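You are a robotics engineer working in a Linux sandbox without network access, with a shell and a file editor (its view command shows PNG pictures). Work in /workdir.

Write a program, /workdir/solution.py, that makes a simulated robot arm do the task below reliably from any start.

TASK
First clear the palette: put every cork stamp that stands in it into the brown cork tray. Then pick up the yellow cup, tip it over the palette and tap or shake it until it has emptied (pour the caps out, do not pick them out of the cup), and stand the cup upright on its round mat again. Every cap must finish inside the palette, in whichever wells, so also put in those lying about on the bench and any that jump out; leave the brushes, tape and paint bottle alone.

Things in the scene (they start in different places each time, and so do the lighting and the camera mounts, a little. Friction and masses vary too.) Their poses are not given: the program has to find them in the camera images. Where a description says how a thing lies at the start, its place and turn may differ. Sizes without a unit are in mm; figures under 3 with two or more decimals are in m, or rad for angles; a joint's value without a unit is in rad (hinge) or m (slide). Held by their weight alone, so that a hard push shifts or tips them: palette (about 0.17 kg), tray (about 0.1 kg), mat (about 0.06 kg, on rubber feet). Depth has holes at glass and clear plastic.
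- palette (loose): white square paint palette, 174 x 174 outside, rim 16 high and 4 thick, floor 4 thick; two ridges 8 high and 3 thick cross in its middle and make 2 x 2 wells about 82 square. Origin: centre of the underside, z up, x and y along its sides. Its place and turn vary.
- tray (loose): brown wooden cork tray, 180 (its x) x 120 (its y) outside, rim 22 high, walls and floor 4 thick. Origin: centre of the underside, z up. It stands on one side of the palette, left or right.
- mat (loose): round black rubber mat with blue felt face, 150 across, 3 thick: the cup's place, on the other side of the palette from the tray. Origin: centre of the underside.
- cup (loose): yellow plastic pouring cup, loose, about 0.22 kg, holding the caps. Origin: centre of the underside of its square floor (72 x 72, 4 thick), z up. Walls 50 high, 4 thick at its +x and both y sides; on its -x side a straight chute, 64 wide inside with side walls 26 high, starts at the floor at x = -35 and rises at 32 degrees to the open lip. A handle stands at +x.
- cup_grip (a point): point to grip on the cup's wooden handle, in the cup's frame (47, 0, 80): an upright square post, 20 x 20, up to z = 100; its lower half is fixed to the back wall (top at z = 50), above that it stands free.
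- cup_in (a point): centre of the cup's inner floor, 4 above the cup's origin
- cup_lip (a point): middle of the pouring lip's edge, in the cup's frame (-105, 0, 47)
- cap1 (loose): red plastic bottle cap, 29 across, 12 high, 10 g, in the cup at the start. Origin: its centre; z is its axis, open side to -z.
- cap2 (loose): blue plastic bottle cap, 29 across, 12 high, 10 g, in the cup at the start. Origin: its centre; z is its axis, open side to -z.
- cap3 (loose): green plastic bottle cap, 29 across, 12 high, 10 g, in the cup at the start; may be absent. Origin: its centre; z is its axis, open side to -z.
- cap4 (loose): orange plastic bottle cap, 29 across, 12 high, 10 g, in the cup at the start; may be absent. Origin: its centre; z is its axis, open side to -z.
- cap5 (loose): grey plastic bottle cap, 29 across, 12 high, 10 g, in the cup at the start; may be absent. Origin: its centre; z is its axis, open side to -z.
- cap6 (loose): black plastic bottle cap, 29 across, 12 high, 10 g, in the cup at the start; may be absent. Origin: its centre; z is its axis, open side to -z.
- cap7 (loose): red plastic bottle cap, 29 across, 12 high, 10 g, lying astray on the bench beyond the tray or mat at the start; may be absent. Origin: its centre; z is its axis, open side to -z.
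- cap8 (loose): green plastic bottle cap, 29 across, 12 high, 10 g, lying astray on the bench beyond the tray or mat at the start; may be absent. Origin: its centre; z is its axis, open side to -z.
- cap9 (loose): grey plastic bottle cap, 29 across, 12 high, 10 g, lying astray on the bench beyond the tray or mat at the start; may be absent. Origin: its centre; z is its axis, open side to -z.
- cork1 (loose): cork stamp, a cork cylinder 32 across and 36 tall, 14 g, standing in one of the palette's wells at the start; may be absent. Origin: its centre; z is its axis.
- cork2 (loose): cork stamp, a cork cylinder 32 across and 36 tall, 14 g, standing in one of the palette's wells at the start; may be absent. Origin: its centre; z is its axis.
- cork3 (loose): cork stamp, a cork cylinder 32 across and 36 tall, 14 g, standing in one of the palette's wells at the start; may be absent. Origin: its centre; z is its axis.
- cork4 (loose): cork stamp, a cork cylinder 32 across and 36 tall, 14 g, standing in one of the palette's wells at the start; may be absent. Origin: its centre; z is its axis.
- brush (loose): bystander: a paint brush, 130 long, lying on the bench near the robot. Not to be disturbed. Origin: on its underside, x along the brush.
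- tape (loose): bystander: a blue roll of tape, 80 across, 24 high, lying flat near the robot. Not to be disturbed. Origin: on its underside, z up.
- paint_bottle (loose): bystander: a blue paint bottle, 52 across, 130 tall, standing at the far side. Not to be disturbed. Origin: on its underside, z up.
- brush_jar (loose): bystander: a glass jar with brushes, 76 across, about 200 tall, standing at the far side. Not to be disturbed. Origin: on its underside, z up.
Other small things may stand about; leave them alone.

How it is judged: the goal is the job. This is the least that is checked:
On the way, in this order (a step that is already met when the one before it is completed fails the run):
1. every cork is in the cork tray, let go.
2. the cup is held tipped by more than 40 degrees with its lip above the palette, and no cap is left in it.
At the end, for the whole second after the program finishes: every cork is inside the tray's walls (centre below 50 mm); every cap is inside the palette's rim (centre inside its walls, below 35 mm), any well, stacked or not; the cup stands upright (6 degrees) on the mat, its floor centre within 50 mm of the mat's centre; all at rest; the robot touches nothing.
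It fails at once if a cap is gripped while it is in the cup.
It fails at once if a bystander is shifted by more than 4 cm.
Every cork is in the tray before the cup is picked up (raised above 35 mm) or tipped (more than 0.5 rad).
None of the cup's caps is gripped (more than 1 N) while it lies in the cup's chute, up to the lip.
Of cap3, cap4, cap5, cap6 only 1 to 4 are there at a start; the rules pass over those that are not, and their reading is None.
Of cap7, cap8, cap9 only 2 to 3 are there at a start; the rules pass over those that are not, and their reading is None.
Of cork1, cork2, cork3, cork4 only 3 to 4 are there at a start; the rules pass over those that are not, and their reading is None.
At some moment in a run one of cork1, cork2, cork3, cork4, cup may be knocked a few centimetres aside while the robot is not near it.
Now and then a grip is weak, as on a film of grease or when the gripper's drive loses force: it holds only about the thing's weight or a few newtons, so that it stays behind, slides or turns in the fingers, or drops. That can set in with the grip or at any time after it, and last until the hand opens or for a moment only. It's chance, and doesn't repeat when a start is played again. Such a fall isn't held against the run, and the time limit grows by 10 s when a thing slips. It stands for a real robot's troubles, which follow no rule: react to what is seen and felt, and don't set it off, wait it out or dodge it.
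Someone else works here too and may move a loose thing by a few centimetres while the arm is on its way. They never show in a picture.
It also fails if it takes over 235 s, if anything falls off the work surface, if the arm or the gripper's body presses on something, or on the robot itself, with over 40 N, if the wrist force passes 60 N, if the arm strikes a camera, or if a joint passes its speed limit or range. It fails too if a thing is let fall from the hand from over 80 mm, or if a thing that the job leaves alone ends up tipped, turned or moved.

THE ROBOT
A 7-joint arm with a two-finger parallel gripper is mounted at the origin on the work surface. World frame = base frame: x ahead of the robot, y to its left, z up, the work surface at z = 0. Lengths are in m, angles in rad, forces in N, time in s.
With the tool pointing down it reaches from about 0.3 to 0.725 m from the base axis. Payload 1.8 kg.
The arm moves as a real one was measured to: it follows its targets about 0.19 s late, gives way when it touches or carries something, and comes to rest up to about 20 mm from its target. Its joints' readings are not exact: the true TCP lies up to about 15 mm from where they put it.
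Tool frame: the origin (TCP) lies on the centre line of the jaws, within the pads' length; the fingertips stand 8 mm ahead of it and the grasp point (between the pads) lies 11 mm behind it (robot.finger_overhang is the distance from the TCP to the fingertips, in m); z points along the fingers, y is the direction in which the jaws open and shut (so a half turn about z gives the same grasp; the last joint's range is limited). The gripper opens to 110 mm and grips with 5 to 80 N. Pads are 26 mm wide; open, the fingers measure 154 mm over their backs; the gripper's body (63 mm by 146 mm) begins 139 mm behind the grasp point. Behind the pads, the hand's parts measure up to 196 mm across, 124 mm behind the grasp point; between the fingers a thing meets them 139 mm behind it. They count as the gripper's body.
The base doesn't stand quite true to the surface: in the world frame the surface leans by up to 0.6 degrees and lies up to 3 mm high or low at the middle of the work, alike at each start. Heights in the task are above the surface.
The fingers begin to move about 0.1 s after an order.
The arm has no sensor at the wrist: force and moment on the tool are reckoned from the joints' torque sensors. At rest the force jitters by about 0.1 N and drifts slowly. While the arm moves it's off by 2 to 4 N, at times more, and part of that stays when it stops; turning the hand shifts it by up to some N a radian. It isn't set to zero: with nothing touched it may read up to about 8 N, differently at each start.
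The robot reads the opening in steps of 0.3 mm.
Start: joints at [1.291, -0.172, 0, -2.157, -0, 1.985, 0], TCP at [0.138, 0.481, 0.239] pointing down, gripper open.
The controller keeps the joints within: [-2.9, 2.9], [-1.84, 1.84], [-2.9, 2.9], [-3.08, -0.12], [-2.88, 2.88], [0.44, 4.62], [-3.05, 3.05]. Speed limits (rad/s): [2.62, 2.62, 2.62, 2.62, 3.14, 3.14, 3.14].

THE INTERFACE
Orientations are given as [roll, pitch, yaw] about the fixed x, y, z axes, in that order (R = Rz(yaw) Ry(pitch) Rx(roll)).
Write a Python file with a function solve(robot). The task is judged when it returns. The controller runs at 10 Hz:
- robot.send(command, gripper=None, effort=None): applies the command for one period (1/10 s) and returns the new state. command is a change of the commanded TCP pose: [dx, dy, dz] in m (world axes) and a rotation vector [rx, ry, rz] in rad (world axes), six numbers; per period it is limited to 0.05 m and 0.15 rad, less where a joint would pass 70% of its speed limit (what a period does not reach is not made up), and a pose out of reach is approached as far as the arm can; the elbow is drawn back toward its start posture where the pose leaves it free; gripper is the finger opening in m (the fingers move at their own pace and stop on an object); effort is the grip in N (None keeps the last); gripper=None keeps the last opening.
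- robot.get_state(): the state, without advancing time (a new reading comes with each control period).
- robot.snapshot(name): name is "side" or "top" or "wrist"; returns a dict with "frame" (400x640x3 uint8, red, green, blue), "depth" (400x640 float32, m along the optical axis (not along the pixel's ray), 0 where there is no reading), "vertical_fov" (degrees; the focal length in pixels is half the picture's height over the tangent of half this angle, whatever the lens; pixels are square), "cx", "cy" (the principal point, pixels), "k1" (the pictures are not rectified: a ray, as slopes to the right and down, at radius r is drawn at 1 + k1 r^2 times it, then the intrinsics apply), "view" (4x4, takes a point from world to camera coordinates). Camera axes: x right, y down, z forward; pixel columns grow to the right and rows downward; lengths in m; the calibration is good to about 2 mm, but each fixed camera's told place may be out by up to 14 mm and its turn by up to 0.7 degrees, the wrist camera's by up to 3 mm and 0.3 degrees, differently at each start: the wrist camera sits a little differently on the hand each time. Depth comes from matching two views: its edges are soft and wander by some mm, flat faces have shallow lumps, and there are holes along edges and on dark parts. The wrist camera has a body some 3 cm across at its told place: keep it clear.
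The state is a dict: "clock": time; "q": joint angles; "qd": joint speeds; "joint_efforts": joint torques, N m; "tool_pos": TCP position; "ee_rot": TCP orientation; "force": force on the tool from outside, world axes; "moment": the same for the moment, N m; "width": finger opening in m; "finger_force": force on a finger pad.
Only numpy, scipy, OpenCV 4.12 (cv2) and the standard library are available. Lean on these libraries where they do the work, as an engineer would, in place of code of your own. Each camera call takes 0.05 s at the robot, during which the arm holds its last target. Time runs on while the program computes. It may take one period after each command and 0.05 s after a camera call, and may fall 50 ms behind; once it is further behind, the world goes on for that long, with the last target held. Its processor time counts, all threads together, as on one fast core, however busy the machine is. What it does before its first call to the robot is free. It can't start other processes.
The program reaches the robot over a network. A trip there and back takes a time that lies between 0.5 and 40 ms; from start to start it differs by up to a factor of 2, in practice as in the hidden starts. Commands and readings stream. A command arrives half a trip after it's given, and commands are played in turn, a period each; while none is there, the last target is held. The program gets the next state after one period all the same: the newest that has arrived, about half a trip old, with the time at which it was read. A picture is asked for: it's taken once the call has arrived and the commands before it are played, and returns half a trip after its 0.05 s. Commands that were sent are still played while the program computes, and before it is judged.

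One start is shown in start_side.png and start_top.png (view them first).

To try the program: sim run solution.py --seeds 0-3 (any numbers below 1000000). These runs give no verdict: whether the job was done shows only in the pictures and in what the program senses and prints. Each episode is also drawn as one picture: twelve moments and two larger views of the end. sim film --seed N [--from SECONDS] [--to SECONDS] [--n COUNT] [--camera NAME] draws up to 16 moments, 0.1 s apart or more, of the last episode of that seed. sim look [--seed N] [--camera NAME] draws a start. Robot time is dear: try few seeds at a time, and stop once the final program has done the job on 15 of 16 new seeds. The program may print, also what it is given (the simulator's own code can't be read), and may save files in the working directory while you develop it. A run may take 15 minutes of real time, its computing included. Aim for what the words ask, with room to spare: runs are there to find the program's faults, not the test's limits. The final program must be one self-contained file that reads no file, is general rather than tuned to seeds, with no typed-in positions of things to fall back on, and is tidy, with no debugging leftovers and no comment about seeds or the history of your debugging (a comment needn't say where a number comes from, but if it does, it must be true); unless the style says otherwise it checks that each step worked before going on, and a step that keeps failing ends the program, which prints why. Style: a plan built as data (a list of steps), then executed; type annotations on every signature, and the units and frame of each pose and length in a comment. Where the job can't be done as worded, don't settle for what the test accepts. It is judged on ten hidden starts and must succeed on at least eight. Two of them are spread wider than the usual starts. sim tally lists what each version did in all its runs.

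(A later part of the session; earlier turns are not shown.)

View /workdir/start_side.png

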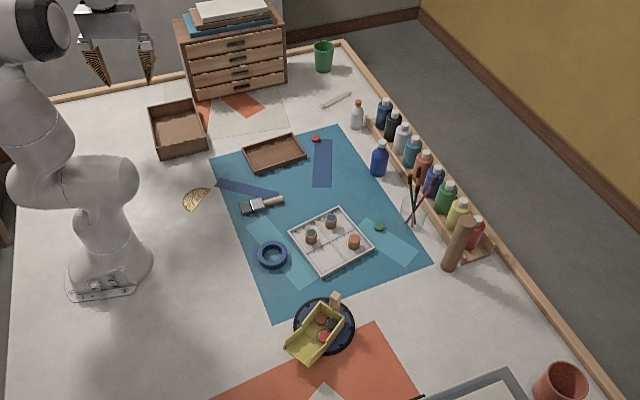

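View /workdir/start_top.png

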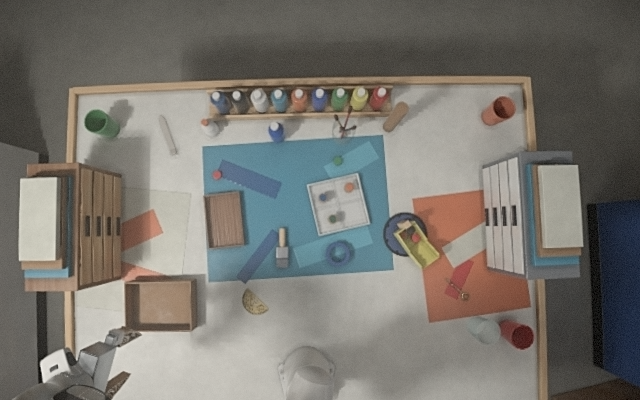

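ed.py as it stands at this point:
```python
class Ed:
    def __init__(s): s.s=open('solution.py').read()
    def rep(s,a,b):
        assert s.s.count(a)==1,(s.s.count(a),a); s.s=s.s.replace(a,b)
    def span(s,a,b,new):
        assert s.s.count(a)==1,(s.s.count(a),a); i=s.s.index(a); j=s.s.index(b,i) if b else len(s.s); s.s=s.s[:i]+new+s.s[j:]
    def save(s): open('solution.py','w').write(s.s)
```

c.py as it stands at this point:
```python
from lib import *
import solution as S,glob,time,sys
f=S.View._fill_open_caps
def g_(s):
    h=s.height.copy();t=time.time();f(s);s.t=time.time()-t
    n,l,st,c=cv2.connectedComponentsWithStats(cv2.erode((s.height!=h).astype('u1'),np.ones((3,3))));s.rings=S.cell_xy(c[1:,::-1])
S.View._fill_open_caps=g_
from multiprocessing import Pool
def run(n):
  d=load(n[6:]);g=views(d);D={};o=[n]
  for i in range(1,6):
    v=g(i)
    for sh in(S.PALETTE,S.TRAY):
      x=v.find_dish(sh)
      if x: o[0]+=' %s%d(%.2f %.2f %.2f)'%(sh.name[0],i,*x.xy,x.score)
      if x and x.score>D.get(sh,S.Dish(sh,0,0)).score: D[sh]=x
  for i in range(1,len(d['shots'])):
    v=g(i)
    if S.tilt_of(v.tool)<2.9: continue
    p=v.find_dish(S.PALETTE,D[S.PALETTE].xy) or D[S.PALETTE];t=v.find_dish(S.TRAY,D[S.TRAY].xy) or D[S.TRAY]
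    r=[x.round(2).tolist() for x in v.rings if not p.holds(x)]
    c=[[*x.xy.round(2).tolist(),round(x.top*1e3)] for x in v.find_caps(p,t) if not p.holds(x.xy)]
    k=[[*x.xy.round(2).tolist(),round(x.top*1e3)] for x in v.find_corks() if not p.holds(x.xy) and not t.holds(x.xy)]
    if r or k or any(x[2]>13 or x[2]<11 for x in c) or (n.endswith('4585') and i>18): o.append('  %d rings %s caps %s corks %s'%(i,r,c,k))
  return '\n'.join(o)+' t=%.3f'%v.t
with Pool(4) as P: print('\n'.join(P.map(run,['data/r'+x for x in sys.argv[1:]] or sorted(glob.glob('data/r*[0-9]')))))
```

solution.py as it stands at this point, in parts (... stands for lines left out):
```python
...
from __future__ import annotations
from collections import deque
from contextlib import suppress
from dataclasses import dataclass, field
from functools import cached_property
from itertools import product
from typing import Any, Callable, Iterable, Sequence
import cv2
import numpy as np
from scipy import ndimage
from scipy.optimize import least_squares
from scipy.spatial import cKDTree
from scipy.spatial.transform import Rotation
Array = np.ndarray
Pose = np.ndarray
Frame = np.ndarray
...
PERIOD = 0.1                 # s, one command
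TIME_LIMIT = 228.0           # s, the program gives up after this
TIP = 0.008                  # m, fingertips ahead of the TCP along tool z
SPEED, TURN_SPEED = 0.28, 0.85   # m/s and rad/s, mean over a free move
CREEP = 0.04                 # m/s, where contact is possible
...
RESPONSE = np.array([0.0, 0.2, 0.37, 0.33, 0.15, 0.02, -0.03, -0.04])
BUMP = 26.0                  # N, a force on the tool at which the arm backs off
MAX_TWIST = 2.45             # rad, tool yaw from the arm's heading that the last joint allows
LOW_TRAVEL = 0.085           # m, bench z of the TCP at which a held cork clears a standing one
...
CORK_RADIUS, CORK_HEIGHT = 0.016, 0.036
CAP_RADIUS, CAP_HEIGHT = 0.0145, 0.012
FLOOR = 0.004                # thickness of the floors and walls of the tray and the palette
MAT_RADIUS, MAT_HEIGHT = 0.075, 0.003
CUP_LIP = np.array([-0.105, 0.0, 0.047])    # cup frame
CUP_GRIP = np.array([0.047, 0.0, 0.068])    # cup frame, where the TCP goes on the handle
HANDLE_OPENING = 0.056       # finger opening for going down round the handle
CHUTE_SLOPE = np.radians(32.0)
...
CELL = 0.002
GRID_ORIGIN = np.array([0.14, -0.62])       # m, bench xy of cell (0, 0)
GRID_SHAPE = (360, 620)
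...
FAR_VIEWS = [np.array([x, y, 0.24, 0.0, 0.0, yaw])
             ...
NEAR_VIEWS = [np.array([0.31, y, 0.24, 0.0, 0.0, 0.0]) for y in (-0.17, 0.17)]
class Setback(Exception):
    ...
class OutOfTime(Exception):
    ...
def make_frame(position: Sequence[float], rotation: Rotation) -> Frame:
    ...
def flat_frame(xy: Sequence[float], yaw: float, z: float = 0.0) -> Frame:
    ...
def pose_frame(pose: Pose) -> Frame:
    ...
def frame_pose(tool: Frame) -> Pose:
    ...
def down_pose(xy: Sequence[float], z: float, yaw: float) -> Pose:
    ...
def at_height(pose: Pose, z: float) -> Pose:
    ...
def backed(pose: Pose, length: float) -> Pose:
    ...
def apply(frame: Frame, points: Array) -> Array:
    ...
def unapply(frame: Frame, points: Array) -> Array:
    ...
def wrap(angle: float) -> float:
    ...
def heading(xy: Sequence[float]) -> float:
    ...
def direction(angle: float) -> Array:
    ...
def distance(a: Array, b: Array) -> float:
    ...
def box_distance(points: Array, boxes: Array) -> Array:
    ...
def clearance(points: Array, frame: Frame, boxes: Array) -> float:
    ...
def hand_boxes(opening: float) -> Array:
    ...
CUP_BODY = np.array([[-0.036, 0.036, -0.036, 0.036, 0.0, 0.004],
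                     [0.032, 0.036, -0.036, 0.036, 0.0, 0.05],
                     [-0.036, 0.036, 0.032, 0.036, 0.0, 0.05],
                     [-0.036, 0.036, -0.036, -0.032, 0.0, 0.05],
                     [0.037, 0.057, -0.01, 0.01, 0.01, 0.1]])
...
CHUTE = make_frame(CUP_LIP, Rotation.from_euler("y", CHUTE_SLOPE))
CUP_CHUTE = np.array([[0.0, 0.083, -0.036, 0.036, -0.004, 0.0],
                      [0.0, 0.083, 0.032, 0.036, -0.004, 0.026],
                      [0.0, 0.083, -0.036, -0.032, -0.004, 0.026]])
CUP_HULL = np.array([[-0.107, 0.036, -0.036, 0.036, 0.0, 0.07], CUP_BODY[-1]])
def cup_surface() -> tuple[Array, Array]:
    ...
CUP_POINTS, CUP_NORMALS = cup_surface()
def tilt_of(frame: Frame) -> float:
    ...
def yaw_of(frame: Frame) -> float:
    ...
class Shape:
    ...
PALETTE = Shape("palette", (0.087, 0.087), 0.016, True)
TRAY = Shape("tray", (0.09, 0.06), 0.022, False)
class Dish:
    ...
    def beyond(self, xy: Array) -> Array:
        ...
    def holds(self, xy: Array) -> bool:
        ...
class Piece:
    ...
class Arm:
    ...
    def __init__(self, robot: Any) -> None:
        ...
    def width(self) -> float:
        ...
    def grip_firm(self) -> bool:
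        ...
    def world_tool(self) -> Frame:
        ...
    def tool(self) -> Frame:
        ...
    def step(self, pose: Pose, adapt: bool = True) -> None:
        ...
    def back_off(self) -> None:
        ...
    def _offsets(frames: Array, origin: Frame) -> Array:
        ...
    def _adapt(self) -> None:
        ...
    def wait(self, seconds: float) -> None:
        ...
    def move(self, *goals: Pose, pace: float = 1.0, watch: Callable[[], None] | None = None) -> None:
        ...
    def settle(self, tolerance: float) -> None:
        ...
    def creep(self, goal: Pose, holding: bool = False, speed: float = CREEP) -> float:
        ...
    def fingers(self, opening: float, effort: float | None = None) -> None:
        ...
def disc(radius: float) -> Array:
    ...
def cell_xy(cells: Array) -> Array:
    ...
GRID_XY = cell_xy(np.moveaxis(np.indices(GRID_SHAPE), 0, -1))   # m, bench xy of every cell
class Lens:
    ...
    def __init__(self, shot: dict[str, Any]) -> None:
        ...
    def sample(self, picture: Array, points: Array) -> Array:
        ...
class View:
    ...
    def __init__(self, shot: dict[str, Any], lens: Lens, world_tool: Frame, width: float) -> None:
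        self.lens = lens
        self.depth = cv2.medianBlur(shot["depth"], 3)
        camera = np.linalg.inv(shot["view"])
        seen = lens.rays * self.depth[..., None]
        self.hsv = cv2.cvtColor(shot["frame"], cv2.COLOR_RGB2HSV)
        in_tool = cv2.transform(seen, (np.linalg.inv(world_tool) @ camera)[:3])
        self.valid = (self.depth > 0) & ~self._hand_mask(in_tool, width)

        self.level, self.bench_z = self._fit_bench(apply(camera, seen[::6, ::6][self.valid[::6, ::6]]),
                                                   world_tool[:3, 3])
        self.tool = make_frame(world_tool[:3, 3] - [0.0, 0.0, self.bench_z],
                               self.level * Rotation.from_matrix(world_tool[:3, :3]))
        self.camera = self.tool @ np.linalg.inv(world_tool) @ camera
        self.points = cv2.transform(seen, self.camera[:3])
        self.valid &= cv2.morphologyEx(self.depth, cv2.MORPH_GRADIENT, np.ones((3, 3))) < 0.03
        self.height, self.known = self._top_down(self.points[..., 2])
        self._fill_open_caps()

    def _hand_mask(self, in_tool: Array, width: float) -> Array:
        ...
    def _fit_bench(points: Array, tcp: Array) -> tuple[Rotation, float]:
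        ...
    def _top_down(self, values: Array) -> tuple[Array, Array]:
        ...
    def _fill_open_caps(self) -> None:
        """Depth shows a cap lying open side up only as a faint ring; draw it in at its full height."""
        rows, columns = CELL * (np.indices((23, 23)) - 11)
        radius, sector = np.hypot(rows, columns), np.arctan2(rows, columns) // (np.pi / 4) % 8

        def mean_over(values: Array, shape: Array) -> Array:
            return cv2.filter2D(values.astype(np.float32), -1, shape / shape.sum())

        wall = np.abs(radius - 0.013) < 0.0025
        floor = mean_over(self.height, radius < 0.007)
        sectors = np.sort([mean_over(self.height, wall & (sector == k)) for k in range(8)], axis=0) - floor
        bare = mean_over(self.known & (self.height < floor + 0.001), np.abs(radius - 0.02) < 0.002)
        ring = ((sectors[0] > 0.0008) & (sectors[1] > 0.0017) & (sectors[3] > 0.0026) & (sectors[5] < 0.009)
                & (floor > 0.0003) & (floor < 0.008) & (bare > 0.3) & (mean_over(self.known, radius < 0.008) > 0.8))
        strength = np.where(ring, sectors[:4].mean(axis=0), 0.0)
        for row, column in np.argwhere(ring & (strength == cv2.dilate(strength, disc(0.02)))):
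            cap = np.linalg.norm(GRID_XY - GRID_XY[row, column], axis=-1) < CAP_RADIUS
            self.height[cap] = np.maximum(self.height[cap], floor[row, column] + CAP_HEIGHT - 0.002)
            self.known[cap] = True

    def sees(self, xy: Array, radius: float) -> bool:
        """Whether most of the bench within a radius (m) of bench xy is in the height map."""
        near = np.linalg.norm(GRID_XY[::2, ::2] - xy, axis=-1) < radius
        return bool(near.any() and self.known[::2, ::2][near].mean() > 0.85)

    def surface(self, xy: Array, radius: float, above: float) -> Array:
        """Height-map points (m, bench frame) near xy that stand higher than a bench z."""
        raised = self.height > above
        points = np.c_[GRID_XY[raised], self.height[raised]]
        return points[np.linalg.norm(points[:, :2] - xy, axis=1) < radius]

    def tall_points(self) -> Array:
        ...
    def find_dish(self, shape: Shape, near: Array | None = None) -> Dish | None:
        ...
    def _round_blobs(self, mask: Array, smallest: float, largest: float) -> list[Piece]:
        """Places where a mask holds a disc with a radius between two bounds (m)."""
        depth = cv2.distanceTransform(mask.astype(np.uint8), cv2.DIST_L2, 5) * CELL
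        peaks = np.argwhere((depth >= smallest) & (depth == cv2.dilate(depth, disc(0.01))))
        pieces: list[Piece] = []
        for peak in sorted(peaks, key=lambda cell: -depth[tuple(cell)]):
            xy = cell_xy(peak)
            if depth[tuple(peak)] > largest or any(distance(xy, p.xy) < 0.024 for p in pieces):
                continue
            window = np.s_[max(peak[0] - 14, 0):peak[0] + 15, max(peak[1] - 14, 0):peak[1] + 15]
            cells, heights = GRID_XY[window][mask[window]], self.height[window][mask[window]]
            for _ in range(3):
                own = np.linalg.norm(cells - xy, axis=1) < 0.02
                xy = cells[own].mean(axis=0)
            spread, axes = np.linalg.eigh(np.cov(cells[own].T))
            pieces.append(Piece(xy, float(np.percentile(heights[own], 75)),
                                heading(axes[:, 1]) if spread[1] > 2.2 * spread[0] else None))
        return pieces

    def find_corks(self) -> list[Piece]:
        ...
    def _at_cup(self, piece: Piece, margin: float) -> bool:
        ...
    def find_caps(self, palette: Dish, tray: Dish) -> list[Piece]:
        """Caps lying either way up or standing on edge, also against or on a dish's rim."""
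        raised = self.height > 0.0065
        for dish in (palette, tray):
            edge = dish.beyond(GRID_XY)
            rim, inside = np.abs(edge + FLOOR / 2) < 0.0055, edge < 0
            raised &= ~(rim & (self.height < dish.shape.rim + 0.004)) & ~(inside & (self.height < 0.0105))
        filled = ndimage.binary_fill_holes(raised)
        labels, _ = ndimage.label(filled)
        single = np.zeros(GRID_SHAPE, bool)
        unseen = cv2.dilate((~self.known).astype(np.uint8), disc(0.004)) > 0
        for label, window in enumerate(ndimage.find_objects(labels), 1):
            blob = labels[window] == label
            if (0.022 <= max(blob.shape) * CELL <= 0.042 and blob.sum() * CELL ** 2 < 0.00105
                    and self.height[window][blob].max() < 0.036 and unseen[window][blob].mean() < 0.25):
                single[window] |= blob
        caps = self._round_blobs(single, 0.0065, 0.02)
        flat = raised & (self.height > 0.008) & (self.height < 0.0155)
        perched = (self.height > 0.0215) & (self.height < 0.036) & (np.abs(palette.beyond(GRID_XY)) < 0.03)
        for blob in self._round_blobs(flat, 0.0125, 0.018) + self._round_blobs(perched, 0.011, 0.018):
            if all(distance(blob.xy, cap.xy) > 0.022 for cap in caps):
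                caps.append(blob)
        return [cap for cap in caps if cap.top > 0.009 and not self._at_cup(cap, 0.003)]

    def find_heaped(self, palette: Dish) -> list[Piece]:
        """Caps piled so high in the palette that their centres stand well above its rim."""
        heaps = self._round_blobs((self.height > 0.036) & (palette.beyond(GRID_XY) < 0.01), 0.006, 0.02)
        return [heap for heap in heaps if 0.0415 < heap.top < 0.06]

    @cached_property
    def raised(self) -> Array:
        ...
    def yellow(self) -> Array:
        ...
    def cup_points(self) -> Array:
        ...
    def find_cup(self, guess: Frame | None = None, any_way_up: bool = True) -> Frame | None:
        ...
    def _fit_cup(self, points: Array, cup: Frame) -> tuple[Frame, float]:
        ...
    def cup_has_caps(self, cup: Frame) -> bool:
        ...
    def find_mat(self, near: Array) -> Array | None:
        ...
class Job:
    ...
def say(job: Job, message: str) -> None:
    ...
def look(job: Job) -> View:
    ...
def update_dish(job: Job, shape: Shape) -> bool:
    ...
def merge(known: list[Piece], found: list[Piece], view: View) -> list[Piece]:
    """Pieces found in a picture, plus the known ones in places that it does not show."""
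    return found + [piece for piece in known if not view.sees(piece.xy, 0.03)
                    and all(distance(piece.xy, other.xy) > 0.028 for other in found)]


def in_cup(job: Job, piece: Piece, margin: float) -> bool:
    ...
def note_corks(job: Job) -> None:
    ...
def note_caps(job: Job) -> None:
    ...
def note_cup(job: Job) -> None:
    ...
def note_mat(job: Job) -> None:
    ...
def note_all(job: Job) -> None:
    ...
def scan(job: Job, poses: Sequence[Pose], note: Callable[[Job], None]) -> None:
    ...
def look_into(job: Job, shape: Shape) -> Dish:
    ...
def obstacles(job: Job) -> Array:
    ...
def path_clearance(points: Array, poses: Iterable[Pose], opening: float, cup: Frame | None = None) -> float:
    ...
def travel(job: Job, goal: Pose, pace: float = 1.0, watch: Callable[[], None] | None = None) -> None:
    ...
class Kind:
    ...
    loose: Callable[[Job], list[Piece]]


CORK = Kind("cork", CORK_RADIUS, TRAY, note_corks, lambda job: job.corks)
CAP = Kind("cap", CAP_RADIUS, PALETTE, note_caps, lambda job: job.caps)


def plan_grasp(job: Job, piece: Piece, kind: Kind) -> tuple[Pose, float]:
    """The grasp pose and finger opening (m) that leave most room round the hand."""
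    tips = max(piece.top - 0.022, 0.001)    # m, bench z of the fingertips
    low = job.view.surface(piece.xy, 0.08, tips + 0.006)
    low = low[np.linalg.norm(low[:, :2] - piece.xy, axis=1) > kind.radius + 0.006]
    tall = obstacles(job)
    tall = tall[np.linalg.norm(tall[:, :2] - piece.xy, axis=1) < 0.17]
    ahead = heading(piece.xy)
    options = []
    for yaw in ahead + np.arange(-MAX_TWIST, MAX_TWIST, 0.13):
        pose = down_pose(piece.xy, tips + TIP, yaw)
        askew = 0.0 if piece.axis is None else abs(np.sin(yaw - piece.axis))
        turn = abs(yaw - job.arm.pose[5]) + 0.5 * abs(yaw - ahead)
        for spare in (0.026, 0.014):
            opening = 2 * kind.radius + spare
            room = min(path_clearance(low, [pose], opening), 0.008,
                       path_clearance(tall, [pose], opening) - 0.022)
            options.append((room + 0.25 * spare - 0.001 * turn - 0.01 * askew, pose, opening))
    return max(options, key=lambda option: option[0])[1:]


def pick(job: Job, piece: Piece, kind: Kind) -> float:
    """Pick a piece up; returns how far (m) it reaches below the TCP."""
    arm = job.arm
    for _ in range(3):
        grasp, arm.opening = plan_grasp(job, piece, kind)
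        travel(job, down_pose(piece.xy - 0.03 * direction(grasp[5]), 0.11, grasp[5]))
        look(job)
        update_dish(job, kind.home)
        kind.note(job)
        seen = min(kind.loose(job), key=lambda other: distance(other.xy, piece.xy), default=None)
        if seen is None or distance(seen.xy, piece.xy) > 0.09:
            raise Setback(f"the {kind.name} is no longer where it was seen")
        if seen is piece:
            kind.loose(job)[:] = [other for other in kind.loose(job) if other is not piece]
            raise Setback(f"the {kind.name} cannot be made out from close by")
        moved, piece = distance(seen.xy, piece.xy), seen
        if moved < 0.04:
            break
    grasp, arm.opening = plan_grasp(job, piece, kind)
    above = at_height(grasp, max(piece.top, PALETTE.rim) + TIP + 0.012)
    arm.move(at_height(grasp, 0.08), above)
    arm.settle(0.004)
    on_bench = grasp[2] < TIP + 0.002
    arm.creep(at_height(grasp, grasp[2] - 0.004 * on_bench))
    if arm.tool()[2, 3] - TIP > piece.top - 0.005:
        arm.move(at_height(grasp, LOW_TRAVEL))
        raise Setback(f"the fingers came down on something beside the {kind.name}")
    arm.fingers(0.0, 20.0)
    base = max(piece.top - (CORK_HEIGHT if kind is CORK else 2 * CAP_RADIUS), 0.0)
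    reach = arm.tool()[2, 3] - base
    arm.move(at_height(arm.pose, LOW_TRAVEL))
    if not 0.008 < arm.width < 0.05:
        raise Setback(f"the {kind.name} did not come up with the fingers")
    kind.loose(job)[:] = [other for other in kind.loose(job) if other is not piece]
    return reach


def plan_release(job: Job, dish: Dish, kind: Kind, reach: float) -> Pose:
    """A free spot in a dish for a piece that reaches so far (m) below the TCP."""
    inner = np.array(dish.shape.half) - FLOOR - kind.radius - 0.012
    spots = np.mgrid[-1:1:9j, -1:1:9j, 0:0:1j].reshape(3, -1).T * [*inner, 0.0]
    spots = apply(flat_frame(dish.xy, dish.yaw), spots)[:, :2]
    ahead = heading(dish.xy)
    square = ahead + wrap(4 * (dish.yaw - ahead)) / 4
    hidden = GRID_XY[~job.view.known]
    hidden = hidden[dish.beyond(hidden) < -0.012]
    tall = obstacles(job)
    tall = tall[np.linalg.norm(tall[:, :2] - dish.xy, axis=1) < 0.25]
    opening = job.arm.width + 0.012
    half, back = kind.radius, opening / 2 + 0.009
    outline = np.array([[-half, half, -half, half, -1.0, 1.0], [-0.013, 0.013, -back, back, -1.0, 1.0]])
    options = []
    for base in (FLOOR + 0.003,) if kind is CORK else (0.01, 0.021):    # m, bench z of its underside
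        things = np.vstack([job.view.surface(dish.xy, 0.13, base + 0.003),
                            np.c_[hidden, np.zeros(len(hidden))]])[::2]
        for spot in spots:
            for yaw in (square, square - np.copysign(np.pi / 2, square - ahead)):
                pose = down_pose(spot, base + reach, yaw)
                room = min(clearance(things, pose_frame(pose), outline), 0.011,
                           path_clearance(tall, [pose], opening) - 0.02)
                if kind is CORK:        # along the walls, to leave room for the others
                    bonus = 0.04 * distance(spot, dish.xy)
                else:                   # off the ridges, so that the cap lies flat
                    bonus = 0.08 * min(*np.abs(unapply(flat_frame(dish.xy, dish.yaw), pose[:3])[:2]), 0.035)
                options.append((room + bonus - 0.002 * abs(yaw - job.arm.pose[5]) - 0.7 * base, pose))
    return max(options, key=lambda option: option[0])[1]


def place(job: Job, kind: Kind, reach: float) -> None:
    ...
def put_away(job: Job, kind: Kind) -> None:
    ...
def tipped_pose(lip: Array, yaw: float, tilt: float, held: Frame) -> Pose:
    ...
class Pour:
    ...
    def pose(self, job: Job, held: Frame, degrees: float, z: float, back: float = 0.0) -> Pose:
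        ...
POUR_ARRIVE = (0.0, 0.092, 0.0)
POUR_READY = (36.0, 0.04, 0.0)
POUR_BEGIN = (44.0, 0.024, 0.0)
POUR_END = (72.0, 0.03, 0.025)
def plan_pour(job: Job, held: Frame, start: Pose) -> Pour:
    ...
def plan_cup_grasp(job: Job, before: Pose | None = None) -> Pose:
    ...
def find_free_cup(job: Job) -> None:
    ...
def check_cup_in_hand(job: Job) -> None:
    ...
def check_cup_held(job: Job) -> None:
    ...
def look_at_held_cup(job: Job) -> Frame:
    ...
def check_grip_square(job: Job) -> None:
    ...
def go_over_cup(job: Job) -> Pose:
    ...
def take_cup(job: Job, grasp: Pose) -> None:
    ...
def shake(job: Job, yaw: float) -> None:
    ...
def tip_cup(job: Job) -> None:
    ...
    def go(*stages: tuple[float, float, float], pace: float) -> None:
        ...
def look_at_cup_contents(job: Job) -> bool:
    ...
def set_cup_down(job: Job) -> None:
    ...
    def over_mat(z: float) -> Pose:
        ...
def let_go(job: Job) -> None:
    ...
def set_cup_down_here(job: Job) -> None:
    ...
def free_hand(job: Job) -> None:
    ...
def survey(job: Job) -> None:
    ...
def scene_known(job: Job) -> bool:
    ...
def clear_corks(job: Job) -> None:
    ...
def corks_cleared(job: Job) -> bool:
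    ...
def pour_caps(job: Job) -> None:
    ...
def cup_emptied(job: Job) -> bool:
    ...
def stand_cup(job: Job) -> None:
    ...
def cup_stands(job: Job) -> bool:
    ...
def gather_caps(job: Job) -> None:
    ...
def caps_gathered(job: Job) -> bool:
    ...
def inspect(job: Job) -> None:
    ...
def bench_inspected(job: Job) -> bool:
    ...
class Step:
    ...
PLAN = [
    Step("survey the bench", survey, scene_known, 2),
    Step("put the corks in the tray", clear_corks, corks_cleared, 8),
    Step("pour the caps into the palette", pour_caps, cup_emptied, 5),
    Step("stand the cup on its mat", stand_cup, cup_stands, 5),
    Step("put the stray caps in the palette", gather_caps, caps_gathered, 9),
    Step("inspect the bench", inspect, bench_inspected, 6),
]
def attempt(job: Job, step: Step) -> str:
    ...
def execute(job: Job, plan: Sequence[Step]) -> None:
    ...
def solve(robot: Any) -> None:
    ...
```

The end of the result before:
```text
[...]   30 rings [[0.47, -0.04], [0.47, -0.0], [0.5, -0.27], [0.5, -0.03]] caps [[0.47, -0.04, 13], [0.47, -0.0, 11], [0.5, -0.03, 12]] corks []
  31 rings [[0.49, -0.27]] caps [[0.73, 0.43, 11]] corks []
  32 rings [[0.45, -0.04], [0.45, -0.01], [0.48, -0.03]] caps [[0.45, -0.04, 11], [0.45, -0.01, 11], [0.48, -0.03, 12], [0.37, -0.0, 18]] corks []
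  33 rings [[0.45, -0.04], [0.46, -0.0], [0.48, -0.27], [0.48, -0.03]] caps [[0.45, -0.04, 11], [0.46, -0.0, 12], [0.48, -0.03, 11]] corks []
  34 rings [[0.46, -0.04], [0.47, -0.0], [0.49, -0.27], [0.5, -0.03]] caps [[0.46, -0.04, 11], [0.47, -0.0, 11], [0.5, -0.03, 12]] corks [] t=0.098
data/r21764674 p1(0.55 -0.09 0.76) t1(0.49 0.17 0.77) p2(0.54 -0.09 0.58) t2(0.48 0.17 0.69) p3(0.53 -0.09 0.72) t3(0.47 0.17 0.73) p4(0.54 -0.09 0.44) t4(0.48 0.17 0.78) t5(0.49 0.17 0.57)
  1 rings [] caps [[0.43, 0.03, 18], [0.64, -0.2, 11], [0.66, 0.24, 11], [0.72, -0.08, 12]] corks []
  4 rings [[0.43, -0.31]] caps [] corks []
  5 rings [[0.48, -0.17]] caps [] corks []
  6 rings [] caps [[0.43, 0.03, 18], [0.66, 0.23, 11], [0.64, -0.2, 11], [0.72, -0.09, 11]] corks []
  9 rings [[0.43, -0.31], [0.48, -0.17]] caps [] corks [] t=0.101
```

```bash
cd /workdir; python3 - <<'E'
from ed import Ed
e=Ed()
e.rep("        self.valid = (self.depth > 0) & ~self._hand_mask(in_tool, width)\n","        self.unblocked = ~self._hand_mask(in_tool, width)\n        self.valid = (self.depth > 0) & self.unblocked\n")
e.rep("(sectors[5] < 0.009)\n","(sectors[7] < 0.0115)\n")
e.rep("(mean_over(self.known, radius < 0.008) > 0.8))","(mean_over(self.known, radius < 0.015) > 0.9))")
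e.span("    def sees(self","    def surface",'''    def sees(self, piece: Piece) -> bool:
        """Whether a piece and a margin round it are within the picture and clear of the hand."""
        outline = [[*(piece.xy + 0.023 * direction(angle)), z]
                   for angle in np.arange(12) * np.pi / 6 for z in (0.0, piece.top)]
        return bool(self.lens.sample(self.unblocked.view(np.uint8), unapply(self.camera, np.array(outline))).all())

''')
e.rep("not view.sees(piece.xy, 0.03)\n                    and all(distance(piece.xy, other.xy) > 0.028","not view.sees(piece)\n                    and all(distance(piece.xy, other.xy) > 0.024")
e.rep("2.2 * spread[0] else None))\n        return pieces","2.2 * spread[0] else None))\n        return [piece for piece in pieces if self.sees(piece)]")
e.span("        filled = ndimage.binary_fill","    def find_heaped",'''        labels, _ = ndimage.label(raised)
        single = np.zeros(GRID_SHAPE, bool)     # blobs no larger than one cap
        for label, window in enumerate(ndimage.find_objects(labels), 1):
            blob = labels[window] == label
            if max(blob.shape) * CELL <= 0.044 and self.height[window][blob].max() < 0.037:
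                single[window] |= blob
        at_rim = np.abs(palette.beyond(GRID_XY)) < 0.033
        flat = self._round_blobs(raised & (self.height > 0.008) & (self.height < 0.0175), 0.0115, 0.019)
        on_edge = self._round_blobs(single & (self.height > 0.014), 0.004, 0.014)
        leaning = self._round_blobs(single & at_rim, 0.009, 0.019)
        perched = self._round_blobs((self.height > 0.0215) & (self.height < 0.036) & at_rim, 0.011, 0.019)
        caps: list[Piece] = []
        for blob in ([blob for blob in flat if blob.top < 0.0165] + leaning + perched
                     + [blob for blob in on_edge if blob.top > 0.024]):
            if all(distance(blob.xy, cap.xy) > 0.02 for cap in caps) and not self._at_cup(blob, 0.003):
                caps.append(blob)
        return caps

''')
e.rep('''-> tuple[Pose, float]:
    """The grasp pose and finger opening (m) that leave most room round the hand."""''','''-> tuple[float, Pose, float]:
    """The merit, pose and finger opening (m) of the grasp that leaves most room round the hand."""''')
e.rep("    return max(options, key=lambda option: option[0])[1:]","    return max(options, key=lambda option: option[0])")
e.s=e.s.replace("grasp, arm.opening = plan_grasp","_, grasp, arm.opening = plan_grasp")
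e.span("        seen = min(kind.loose","        moved, piece",'''        kind.loose(job)[:] = [other for other in kind.loose(job) if other is not piece]
        gaps = [distance(other.xy, piece.xy) for other in kind.loose(job)]
        nearby = [other for other, gap in zip(kind.loose(job), gaps) if gap < min(min(gaps) + 0.04, 0.1)]
        if not nearby:
            raise Setback(f"the {kind.name} is no longer where it was seen")
        seen = nearby[0] if len(nearby) == 1 else max(nearby, key=lambda other: plan_grasp(job, other, kind)[0])
''')
e.rep("        if moved < 0.04:","        if moved < 0.045 and job.view.sees(piece):")
e.save()
E
OMP_NUM_THREADS=1 OPENBLAS_NUM_THREADS=1 python3 c.py | sed 's/\[0.8[0-9], [-0-9.]*, 3[0-9]\],* *//g' | grep -v "rings \[\] caps \[\] corks \[\]" | cut -c1-190
```

```text
data/r21269510 p1(0.56 -0.10 0.81) t1(0.42 -0.30 0.58) p2(0.55 -0.10 0.55) t2(0.41 -0.31 0.52) p3(0.54 -0.10 0.78) t3(0.39 -0.28 0.71) p4(0.54 -0.10 0.86) t4(0.39 -0.29 0.52) p5(0.54 -0.09 0
data/r21269561 p1(0.50 0.00 0.83) p2(0.49 0.00 0.73) t2(0.37 -0.41 0.57) p3(0.49 0.01 0.61) t3(0.36 -0.41 0.54) p4(0.49 0.01 0.65) t4(0.37 -0.41 0.59) t5(0.38 -0.41 0.72)
  19 rings [] caps [[0.68, -0.12, 12]] corks [] t=0.103
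data/r21269768 p1(0.61 0.03 0.77) t1(0.47 -0.23 0.76) p2(0.60 0.02 0.72) t2(0.46 -0.23 0.51) p3(0.59 0.03 0.83) t3(0.45 -0.23 0.82) p4(0.60 0.03 0.81) t4(0.46 -0.23 0.86) t5(0.45 -0.23 0.66)
data/r21566978 p1(0.61 0.03 0.77) t1(0.47 -0.23 0.76) p2(0.60 0.02 0.73) t2(0.46 -0.23 0.50) p3(0.59 0.03 0.85) t3(0.45 -0.23 0.85) p4(0.60 0.03 0.62) p5(0.59 0.03 0.59) t5(0.45 -0.23 0.73)
  26 rings [[0.54, -0.2]] caps [] corks [] t=0.105
data/r21567068 p1(0.57 0.04 0.87) t1(0.52 0.37 0.92) p2(0.56 0.04 0.71) t2(0.51 0.37 0.85) p3(0.55 0.04 0.81) p4(0.56 0.05 0.75) p5(0.58 0.05 0.55) t5(0.52 0.37 0.73)
  3 rings [[0.51, -0.39]] caps [[0.7, -0.08, 12], [0.55, -0.27, 12], [0.63, 0.2, 12]] corks []
  8 rings [] caps [[0.64, 0.2, 12], [0.71, -0.08, 12]] corks [] t=0.093
data/r21567203 p1(0.50 0.00 0.83) p2(0.49 0.00 0.73) t2(0.37 -0.41 0.57) p3(0.49 0.01 0.60) t3(0.36 -0.41 0.54) p4(0.49 0.01 0.53) t5(0.38 -0.41 0.80)
  8 rings [] caps [[0.69, -0.11, 11]] corks []
  19 rings [] caps [[0.68, -0.12, 12]] corks [] t=0.095
data/r21567483 p1(0.67 -0.07 0.83) t1(0.45 0.26 0.88) p2(0.66 -0.07 0.70) p3(0.66 -0.07 0.77) t3(0.44 0.26 0.59) t4(0.44 0.26 0.67) p5(0.66 -0.07 0.75)
  26 rings [] caps [[0.63, 0.31, 12]] corks []
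  28 rings [[0.53, 0.24]] caps [] corks [] t=0.093
data/r21764550 p1(0.51 -0.07 0.72) t1(0.61 0.31 0.78) p2(0.50 -0.07 0.61) t2(0.60 0.30 0.89) p3(0.49 -0.07 0.65) p4(0.50 -0.07 0.56) p5(0.51 -0.07 0.51) t5(0.62 0.32 0.76)
  29 rings [] caps [[0.67, 0.17, 12]] corks [] t=0.098
data/r21764585 p1(0.49 0.13 0.63) t1(0.43 -0.32 0.51) p2(0.48 0.13 0.56) t2(0.42 -0.33 0.58) p3(0.47 0.13 0.63) t3(0.41 -0.33 0.66) p4(0.48 0.14 0.57) t5(0.41 -0.32 0.75)
  6 rings [[0.5, -0.27]] caps [] corks []
  18 rings [] caps [[0.42, 0.04, 26]] corks []
  19 rings [[0.47, 0.03]] caps [[0.63, -0.1, 12]] corks []
  20 rings [[0.48, -0.01], [0.49, 0.03]] caps [[0.47, 0.01, 11], [0.48, 0.03, 11], [0.49, -0.01, 12], [0.46, 0.03, 12], [0.41, 0.04, 26]] corks []
  21 rings [[0.45, -0.0], [0.46, 0.02], [0.47, -0.02]] caps [[0.45, 0.01, 13], [0.47, -0.02, 12], [0.59, -0.4, 12]] corks []
  22 rings [[0.48, -0.01], [0.48, 0.03]] caps [[0.47, 0.01, 11], [0.48, 0.03, 12], [0.49, -0.01, 12], [0.41, 0.04, 27]] corks []
  23 rings [[0.47, -0.01], [0.48, 0.03]] caps [[0.47, 0.0, 12], [0.48, 0.03, 12], [0.48, -0.02, 12], [0.4, 0.04, 27]] corks []
  24 rings [[0.48, -0.01], [0.48, 0.03]] caps [[0.47, 0.0, 12], [0.48, 0.03, 12], [0.46, 0.03, 12]] corks []
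  25 rings [[0.47, -0.0], [0.48, 0.03]] caps [[0.49, 0.03, 12], [0.46, 0.03, 12], [0.41, 0.03, 27]] corks []
  26 rings [[0.46, -0.04], [0.48, 0.01], [0.49, -0.03]] caps [[0.47, 0.01, 12], [0.46, 0.02, 12], [0.41, 0.03, 27]] corks []
  27 rings [[0.5, -0.03]] caps [] corks []
  28 rings [[0.46, -0.0], [0.49, -0.03]] caps [[0.46, -0.0, 12], [0.49, -0.03, 12], [0.41, 0.03, 27]] corks []
  29 rings [[0.47, 0.0], [0.5, -0.03]] caps [[0.5, -0.03, 12]] corks []
  30 rings [[0.47, -0.04], [0.47, -0.0], [0.5, -0.27], [0.5, -0.03]] caps [[0.47, -0.04, 13], [0.47, -0.0, 11], [0.5, -0.03, 12]] corks []
  32 rings [[0.45, -0.04], [0.45, -0.01], [0.48, -0.03]] caps [[0.45, -0.04, 11], [0.45, -0.01, 11], [0.48, -0.03, 12]] corks []
  33 rings [[0.45, -0.04], [0.46, -0.0], [0.48, -0.03]] caps [[0.45, -0.04, 11], [0.46, -0.0, 12], [0.48, -0.03, 11]] corks []
  34 rings [[0.46, -0.04], [0.47, -0.0], [0.5, -0.03]] caps [[0.46, -0.04, 11], [0.47, -0.0, 11], [0.5, -0.03, 12]] corks [] t=0.104
data/r21764674 p1(0.55 -0.09 0.77) t1(0.49 0.17 0.77) p2(0.54 -0.09 0.58) t2(0.48 0.17 0.69) p3(0.53 -0.09 0.72) t3(0.47 0.17 0.73) p4(0.54 -0.09 0.46) t4(0.48 0.17 0.78) t5(0.49 0.17 0.57)
  9 rings [[0.48, -0.17]] caps [] corks [] t=0.100
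```

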